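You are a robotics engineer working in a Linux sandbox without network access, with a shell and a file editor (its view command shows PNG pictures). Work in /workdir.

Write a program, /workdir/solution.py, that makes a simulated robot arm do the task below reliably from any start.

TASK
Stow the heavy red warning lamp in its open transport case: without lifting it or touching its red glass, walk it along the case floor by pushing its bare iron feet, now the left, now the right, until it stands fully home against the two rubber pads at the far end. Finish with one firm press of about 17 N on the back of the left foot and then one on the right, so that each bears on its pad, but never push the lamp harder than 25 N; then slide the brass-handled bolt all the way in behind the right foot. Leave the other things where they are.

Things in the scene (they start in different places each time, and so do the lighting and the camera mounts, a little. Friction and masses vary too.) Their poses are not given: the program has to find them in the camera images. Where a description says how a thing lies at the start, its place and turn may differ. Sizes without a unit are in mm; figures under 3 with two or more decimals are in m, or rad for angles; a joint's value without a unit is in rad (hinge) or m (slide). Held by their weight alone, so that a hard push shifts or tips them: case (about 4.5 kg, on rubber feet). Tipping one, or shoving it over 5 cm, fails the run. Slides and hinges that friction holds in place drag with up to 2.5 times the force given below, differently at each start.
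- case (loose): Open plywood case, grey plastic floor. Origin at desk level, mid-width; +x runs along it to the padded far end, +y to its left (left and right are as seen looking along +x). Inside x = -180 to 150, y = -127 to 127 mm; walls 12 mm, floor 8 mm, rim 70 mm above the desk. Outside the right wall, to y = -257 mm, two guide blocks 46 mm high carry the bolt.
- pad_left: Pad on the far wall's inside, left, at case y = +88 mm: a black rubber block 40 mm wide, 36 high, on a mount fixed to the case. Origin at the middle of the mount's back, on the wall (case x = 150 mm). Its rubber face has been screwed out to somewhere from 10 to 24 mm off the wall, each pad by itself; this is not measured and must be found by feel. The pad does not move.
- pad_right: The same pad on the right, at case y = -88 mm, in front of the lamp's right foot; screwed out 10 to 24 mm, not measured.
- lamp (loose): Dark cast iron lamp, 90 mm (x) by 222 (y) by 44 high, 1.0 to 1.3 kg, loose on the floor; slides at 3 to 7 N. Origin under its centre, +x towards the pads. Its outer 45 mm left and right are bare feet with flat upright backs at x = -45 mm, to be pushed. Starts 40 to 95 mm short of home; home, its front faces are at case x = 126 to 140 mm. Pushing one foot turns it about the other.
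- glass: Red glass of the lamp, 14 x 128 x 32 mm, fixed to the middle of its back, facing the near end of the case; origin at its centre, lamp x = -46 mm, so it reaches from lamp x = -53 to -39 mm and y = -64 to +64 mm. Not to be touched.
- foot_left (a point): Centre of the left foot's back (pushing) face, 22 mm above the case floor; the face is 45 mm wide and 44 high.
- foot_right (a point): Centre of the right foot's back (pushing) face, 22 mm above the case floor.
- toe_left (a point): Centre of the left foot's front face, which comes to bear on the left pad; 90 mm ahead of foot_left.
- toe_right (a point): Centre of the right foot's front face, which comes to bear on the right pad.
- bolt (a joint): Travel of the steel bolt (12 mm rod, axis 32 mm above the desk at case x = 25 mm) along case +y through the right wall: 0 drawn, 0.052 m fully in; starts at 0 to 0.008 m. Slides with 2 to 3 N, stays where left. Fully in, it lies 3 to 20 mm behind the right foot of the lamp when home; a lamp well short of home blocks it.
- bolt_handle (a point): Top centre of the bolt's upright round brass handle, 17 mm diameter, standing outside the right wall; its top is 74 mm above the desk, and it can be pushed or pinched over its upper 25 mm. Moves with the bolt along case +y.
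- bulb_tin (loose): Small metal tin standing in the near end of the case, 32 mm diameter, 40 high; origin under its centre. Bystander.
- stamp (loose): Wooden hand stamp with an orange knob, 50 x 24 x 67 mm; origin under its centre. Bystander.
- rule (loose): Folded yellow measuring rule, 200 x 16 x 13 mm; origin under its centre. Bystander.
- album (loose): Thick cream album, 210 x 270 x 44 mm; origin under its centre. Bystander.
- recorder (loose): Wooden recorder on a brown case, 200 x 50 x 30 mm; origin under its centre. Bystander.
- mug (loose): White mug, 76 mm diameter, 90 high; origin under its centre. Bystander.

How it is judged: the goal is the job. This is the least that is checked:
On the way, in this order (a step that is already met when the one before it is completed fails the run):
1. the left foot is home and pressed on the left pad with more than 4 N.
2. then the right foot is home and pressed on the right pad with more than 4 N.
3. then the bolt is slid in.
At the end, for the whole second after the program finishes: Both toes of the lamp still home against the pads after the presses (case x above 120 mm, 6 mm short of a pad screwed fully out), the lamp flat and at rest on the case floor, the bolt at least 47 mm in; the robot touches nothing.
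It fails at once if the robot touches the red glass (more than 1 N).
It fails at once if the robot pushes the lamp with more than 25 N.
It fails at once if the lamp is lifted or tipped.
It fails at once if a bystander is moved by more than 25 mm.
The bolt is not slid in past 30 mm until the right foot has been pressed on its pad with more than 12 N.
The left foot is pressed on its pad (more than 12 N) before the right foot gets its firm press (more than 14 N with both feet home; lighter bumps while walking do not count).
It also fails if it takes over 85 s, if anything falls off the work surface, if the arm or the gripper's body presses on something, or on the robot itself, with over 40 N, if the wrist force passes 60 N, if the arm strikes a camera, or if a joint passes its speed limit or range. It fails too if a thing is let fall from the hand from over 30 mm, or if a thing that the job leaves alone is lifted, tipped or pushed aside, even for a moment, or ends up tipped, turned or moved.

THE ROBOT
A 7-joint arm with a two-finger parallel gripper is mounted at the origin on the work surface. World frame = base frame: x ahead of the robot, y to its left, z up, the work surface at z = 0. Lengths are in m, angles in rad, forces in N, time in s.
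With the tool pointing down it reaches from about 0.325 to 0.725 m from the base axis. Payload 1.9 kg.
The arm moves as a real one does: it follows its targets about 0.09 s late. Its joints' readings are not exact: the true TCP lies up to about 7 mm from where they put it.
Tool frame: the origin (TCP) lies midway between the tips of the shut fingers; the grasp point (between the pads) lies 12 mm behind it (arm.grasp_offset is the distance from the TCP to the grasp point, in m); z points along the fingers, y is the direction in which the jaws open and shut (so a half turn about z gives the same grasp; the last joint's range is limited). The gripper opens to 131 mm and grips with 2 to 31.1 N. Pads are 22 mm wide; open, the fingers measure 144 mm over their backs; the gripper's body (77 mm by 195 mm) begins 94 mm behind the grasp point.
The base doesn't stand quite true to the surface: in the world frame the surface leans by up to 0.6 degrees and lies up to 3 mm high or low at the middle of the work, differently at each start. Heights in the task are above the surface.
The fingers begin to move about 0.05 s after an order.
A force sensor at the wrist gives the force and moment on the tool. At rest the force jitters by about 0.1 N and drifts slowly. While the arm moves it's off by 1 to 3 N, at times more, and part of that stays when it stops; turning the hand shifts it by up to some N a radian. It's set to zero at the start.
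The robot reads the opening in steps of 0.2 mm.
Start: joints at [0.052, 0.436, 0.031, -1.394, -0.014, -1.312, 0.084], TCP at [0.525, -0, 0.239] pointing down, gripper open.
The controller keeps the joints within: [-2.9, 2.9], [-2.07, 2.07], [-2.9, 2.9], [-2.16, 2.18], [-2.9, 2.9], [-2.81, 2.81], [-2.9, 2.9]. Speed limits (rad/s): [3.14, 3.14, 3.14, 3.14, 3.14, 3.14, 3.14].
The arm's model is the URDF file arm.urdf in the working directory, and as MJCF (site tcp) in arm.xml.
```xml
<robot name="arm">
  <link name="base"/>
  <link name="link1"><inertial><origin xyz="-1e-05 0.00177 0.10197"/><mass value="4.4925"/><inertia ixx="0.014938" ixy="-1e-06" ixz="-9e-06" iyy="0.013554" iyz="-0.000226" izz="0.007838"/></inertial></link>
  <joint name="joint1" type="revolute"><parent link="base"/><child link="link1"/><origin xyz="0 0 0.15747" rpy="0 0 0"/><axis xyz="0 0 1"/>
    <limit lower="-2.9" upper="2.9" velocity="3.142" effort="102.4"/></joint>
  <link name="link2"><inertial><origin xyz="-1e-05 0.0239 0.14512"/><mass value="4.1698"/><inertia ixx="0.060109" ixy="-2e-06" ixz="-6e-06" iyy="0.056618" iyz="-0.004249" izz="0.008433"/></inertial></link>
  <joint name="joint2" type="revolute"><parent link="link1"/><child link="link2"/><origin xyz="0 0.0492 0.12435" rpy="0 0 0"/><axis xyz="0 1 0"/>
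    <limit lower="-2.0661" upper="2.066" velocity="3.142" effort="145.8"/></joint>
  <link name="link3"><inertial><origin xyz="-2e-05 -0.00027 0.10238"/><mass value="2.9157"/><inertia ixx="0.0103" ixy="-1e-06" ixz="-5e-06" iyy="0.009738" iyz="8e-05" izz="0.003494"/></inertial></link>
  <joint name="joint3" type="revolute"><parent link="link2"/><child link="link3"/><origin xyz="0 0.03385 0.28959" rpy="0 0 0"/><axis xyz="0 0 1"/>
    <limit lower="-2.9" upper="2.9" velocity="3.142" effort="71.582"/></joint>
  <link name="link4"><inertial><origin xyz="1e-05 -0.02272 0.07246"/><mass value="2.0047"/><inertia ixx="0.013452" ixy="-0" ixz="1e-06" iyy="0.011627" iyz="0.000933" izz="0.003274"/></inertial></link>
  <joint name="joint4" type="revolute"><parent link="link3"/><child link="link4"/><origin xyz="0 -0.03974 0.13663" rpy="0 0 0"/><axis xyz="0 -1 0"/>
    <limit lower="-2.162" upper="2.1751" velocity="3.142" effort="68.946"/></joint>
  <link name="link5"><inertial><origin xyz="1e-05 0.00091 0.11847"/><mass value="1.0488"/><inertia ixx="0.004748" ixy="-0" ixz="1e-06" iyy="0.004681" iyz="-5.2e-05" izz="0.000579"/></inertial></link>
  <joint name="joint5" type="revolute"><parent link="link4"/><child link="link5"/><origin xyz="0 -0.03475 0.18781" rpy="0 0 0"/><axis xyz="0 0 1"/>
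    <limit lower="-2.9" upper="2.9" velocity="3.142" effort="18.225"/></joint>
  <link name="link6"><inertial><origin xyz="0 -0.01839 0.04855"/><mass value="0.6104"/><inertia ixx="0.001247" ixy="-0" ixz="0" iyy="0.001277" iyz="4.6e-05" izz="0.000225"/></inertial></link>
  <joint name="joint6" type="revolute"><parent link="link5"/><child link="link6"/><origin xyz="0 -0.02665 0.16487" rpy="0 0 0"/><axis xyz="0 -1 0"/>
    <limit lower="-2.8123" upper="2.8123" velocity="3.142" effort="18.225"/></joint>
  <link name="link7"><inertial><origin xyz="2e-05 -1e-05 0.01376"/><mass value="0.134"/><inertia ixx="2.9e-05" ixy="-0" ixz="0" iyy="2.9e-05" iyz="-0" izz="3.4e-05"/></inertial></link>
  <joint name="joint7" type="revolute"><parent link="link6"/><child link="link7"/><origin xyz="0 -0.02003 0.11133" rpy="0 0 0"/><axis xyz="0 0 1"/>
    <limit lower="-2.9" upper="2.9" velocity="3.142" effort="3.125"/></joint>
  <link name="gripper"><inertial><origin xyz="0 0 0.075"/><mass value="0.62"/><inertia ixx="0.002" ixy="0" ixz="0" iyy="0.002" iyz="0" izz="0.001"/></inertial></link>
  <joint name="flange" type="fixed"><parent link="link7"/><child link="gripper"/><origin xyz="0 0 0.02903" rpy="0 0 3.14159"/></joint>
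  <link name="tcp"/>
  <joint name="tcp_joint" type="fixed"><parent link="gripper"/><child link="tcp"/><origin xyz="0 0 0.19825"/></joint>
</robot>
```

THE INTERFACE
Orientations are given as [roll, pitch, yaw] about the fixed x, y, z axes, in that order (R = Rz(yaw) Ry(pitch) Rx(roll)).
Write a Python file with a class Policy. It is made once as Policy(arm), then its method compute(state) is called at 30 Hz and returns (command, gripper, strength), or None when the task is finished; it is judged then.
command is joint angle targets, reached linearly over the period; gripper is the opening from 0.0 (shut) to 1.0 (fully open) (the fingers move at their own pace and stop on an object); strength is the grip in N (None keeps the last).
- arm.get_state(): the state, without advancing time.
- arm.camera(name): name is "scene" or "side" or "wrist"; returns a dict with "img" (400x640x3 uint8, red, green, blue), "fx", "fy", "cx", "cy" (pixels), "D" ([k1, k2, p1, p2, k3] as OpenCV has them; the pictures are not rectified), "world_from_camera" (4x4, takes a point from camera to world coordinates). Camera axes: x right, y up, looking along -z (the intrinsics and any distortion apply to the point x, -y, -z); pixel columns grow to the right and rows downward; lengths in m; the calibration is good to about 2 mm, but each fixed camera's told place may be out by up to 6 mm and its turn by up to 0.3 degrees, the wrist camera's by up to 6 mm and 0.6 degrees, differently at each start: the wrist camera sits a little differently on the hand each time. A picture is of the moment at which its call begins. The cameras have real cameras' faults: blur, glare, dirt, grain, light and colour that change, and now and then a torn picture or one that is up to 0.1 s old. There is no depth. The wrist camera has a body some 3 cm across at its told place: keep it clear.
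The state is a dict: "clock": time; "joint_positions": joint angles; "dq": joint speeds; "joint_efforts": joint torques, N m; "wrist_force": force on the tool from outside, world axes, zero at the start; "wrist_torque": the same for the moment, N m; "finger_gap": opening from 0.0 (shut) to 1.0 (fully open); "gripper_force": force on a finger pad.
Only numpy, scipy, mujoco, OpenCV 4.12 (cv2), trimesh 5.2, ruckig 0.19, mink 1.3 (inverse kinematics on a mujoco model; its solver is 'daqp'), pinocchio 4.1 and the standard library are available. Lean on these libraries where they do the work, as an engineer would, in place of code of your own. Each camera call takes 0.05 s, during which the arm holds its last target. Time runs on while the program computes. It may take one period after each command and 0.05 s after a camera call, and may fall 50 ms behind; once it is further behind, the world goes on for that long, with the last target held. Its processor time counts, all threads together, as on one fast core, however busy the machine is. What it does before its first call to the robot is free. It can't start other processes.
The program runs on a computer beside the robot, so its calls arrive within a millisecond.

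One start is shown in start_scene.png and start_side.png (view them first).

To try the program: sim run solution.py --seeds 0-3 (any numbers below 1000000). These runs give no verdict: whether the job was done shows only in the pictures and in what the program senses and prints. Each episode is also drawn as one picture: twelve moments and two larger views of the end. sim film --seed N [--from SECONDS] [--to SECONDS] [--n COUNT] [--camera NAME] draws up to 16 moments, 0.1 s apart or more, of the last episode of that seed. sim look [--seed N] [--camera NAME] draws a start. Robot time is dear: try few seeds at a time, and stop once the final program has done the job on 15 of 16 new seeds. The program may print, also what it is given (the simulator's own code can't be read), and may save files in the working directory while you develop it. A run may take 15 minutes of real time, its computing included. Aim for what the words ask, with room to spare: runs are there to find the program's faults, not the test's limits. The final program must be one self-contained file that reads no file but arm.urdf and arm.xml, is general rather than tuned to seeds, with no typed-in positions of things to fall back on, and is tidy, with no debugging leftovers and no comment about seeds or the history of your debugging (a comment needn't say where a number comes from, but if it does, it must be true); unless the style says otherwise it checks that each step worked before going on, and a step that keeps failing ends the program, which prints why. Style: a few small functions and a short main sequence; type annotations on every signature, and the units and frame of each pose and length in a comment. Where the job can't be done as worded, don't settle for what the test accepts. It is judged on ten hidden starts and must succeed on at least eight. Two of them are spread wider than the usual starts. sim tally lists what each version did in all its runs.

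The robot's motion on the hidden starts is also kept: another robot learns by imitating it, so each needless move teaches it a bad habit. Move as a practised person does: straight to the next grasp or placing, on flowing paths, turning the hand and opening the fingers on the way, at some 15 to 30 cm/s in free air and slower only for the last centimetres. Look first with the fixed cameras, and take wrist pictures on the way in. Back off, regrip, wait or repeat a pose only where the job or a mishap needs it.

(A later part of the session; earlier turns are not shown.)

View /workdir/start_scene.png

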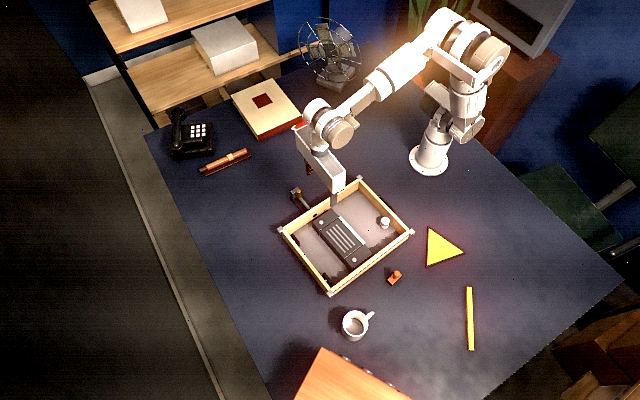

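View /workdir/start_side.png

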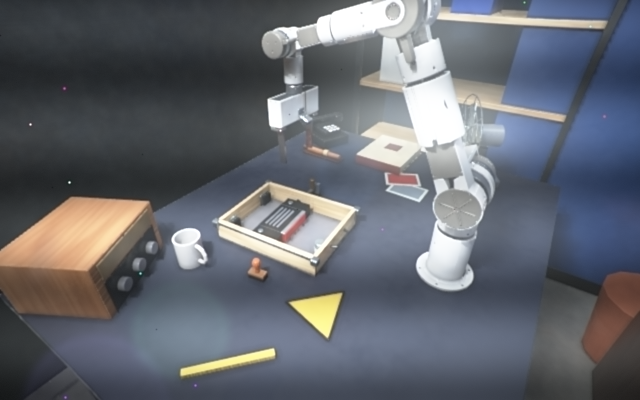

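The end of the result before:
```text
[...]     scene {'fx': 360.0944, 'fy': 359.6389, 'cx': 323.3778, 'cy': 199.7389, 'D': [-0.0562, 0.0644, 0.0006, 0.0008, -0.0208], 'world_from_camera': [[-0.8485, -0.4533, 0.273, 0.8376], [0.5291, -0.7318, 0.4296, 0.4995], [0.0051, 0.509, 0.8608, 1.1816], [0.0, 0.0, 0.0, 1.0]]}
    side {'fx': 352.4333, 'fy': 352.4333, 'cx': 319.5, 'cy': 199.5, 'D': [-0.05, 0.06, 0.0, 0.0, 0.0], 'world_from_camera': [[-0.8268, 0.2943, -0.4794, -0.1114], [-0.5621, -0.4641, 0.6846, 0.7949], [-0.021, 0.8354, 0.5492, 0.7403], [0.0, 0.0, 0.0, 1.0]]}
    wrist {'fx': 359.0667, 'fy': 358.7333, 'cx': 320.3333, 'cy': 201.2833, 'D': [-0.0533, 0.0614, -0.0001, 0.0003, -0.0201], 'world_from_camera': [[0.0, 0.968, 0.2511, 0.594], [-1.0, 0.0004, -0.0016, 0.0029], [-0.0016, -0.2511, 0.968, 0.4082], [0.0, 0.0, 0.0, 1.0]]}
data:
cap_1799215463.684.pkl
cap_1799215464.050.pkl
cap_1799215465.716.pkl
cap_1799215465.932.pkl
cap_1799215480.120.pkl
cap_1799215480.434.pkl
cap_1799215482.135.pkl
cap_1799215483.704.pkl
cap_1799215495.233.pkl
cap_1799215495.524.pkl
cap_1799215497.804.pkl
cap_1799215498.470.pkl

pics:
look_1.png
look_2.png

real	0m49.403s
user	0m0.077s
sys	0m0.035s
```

```bash
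cd /workdir; cat > dev/mont.py <<'E'
import pickle,glob,cv2,numpy as np
fs=sorted(glob.glob('data/cap*.pkl'))
D=[pickle.load(open(f,'rb')) for f in fs]
np.set_printoptions(precision=4,suppress=True,linewidth=200)
for d in D: print(d['state']['clock'],d['state']['joint_positions'],d['state2']['joint_positions'])
def m(k,name,crop=None):
    I=[d[k]['img'][:,:,::-1] for d in D]
    if crop: I=[cv2.resize(i[crop[1]:crop[3],crop[0]:crop[2]],(640,400),interpolation=cv2.INTER_CUBIC) for i in I]
    cv2.imwrite(name,np.vstack([np.hstack(I[i:i+3]) for i in range(0,12,3)]))
m('wrist','pics/w.png');m('wrist2','pics/w2.png');m('scene','pics/s.png',(180,130,500,330));m('side','pics/sd.png',(130,120,450,320))
E
python dev/mont.py
```

View /workdir/pics/w2.png

View /workdir/pics/s.png

View /workdir/pics/sd.png

```text
0.15 [ 0.0518  0.445   0.0329 -1.4    -0.0118 -1.3124  0.0837] [ 0.0518  0.4451  0.0329 -1.4    -0.0118 -1.3124  0.0837]
0.15 [ 0.0517  0.4449  0.0328 -1.4    -0.0119 -1.3124  0.0837] [ 0.0517  0.4449  0.0328 -1.4001 -0.0119 -1.3124  0.0837]
0.15 [ 0.0517  0.4357  0.0328 -1.3998 -0.0118 -1.3123  0.0837] [ 0.0517  0.4355  0.033  -1.3998 -0.0118 -1.3123  0.0837]
0.15 [ 0.0518  0.445   0.0329 -1.4    -0.0118 -1.3123  0.0837] [ 0.0518  0.445   0.0329 -1.4    -0.0119 -1.3123  0.0837]
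0.15 [ 0.0517  0.4449  0.0327 -1.4    -0.0118 -1.3124  0.0837] [ 0.0517  0.4449  0.0328 -1.4001 -0.0119 -1.3124  0.0837]
0.15 [ 0.0518  0.445   0.0328 -1.4    -0.0118 -1.3124  0.0837] [ 0.0518  0.445   0.0329 -1.4    -0.0118 -1.3124  0.0837]
0.15 [ 0.0518  0.4449  0.0328 -1.4    -0.0118 -1.3124  0.0837] [ 0.0517  0.4449  0.0328 -1.4    -0.0118 -1.3124  0.0837]
0.15 [ 0.0518  0.4451  0.0329 -1.4    -0.0118 -1.3123  0.0837] [ 0.0518  0.4451  0.0329 -1.4    -0.0119 -1.3123  0.0837]
0.15 [ 0.0517  0.4357  0.0327 -1.3999 -0.0119 -1.3125  0.0837] [ 0.0517  0.4355  0.0329 -1.3999 -0.0118 -1.3124  0.0837]
0.15 [ 0.0517  0.4357  0.0327 -1.3999 -0.0119 -1.3124  0.0837] [ 0.0517  0.4355  0.0329 -1.3999 -0.0118 -1.3124  0.0837]
0.15 [ 0.0518  0.4357  0.0328 -1.3999 -0.0118 -1.3124  0.0837] [ 0.0518  0.4355  0.033  -1.3999 -0.0118 -1.3125  0.0837]
0.15 [ 0.0517  0.445   0.0327 -1.4    -0.0119 -1.3124  0.0837] [ 0.0516  0.445   0.0328 -1.4    -0.0119 -1.3124  0.0837]
```

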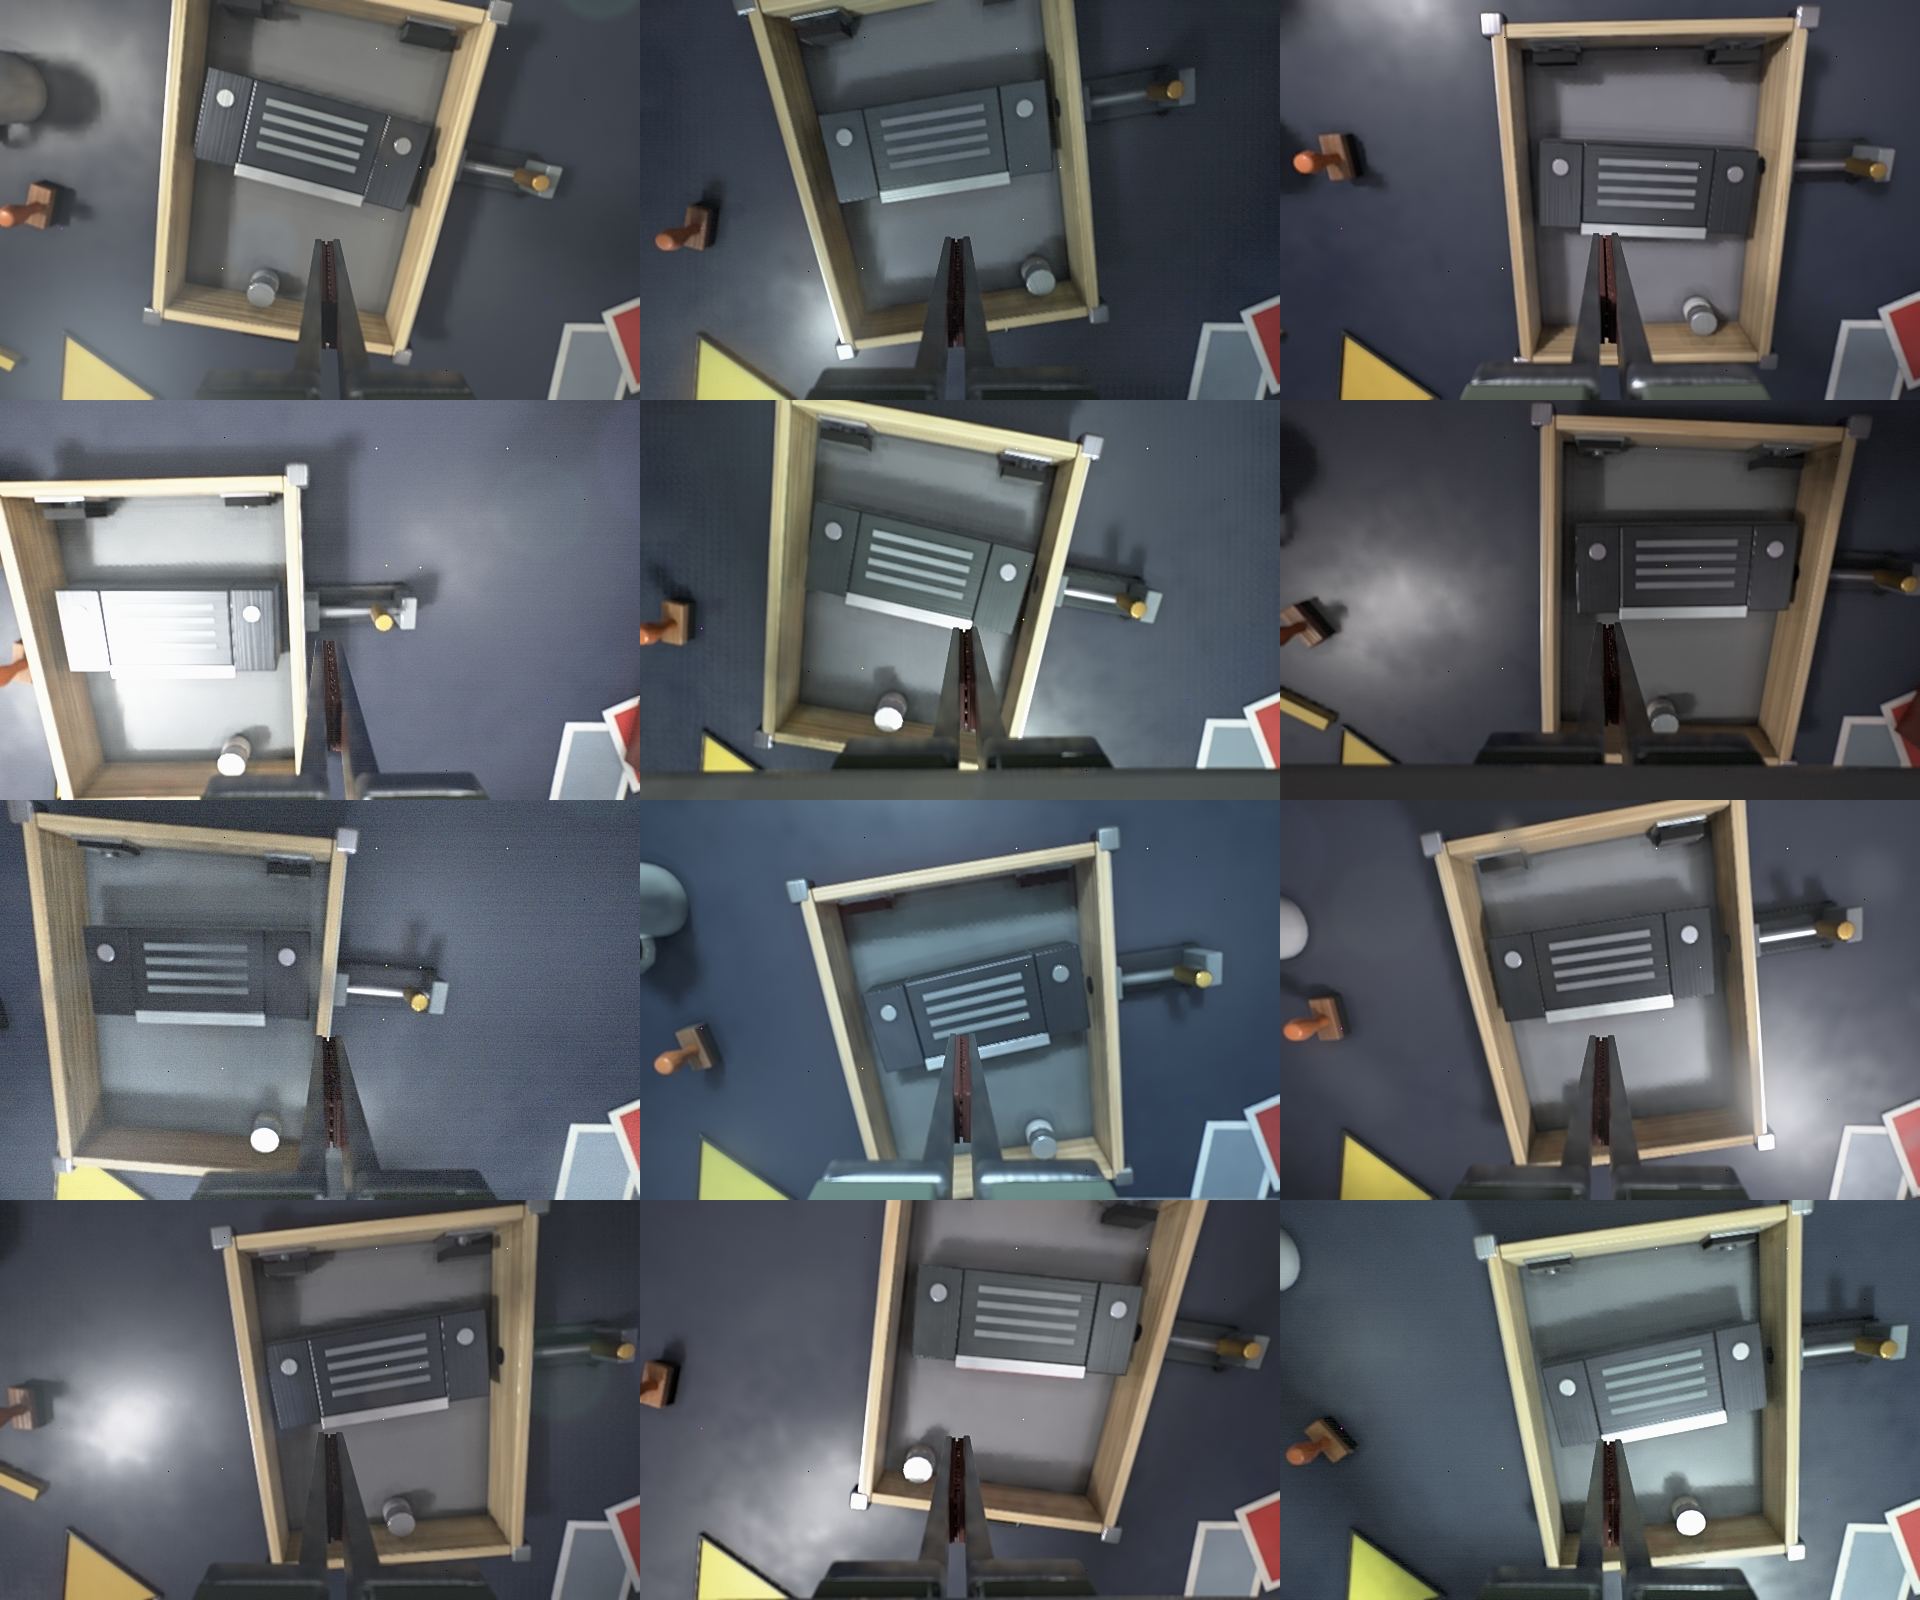

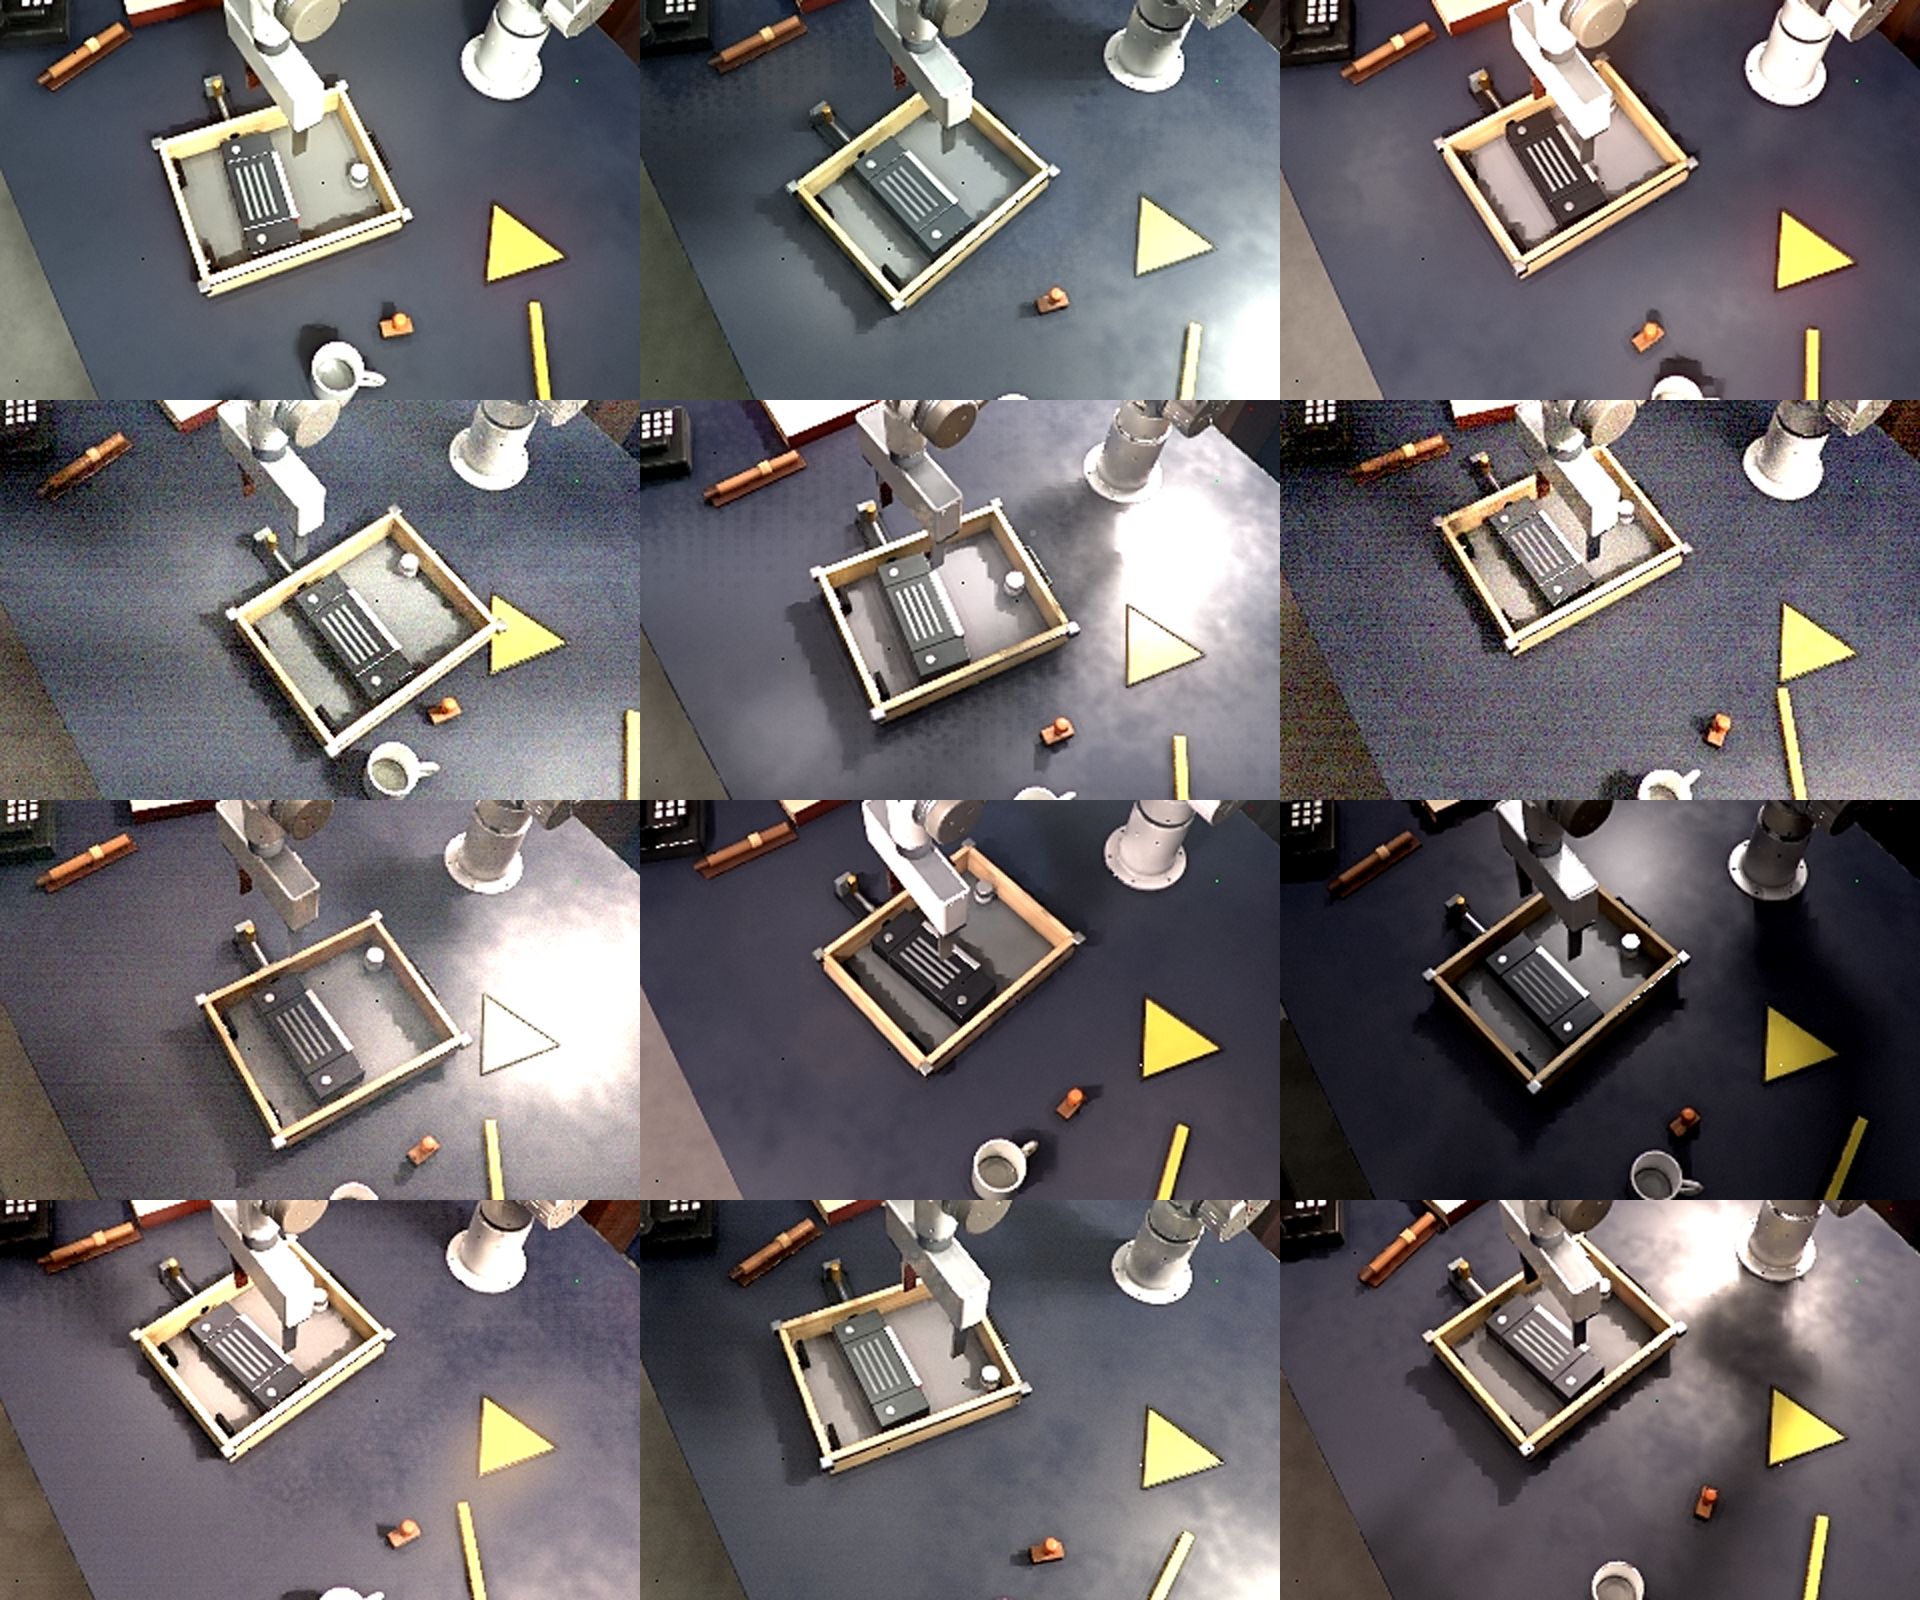

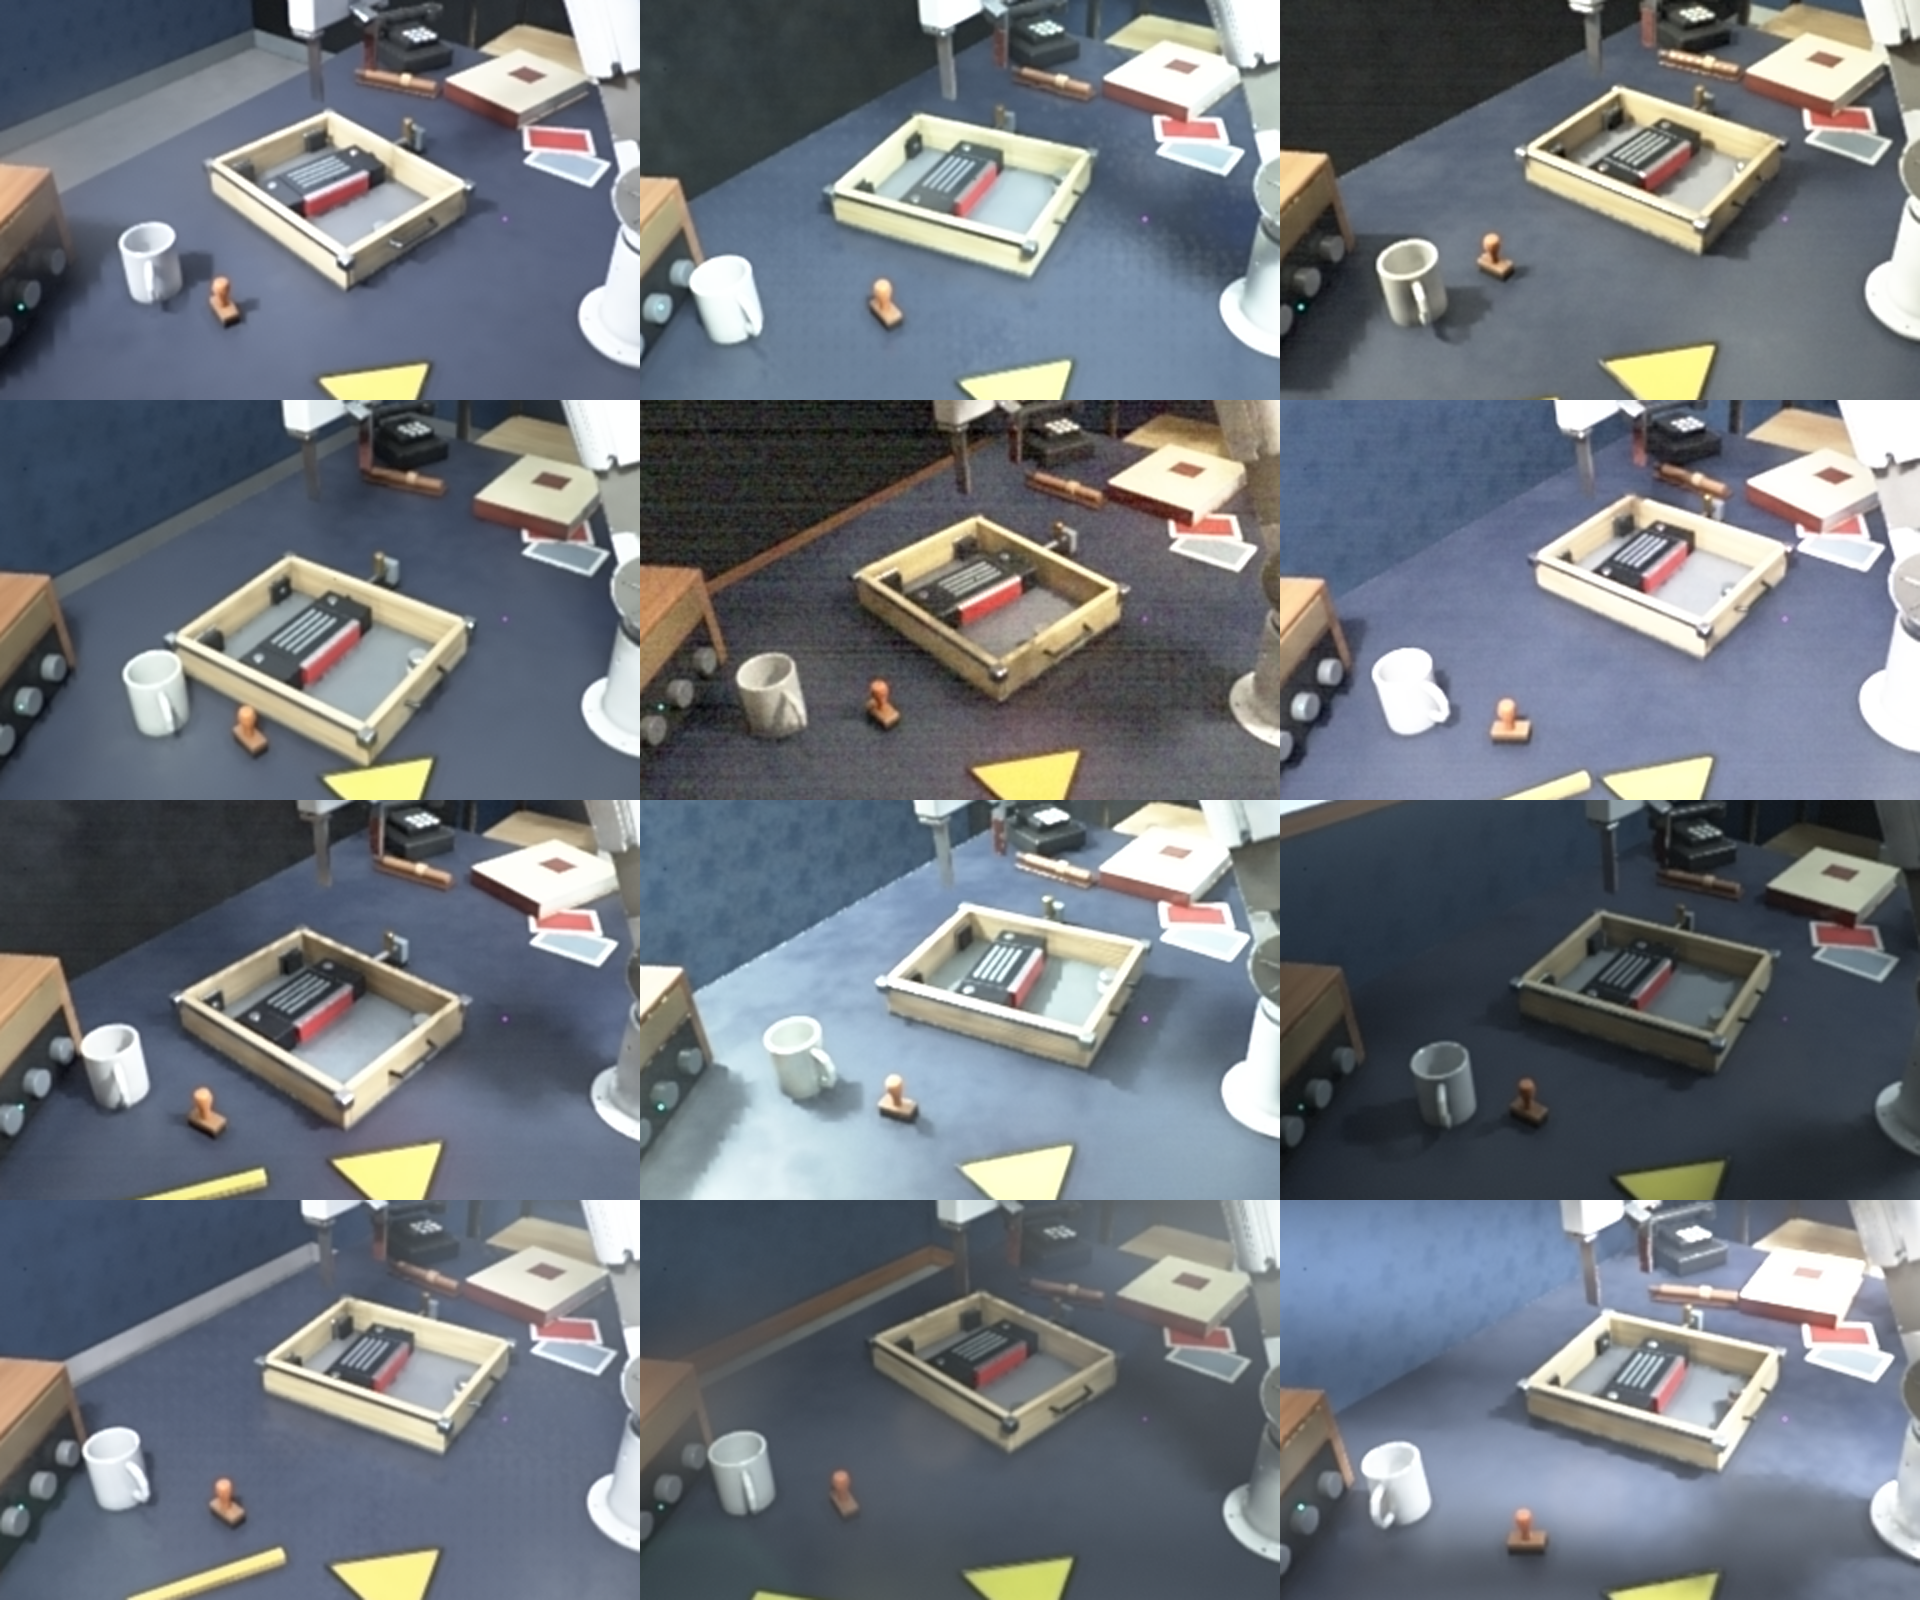

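```bash
cd /workdir; cat > dev/z.py <<'E'
import pickle,glob,cv2,numpy as np
D=[pickle.load(open(f,'rb')) for f in sorted(glob.glob('data/cap*.pkl'))]
def g(i): return (255*(i/255.)**0.6).astype(np.uint8)[:,:,::-1]
cv2.imwrite('pics/a.png',np.vstack([cv2.resize(g(D[i]['wrist']['img'])[200:],None,fx=3,fy=3,interpolation=cv2.INTER_CUBIC) for i in (0,3,5)]))
cv2.imwrite('pics/b.png',np.hstack([cv2.resize(g(D[i]['wrist2']['img'])[200:,260:400],None,fx=4.5,fy=4.5,interpolation=cv2.INTER_CUBIC) for i in (0,2,11)]))
E
python dev/z.py
```

View /workdir/pics/a.png

View /workdir/pics/b.png

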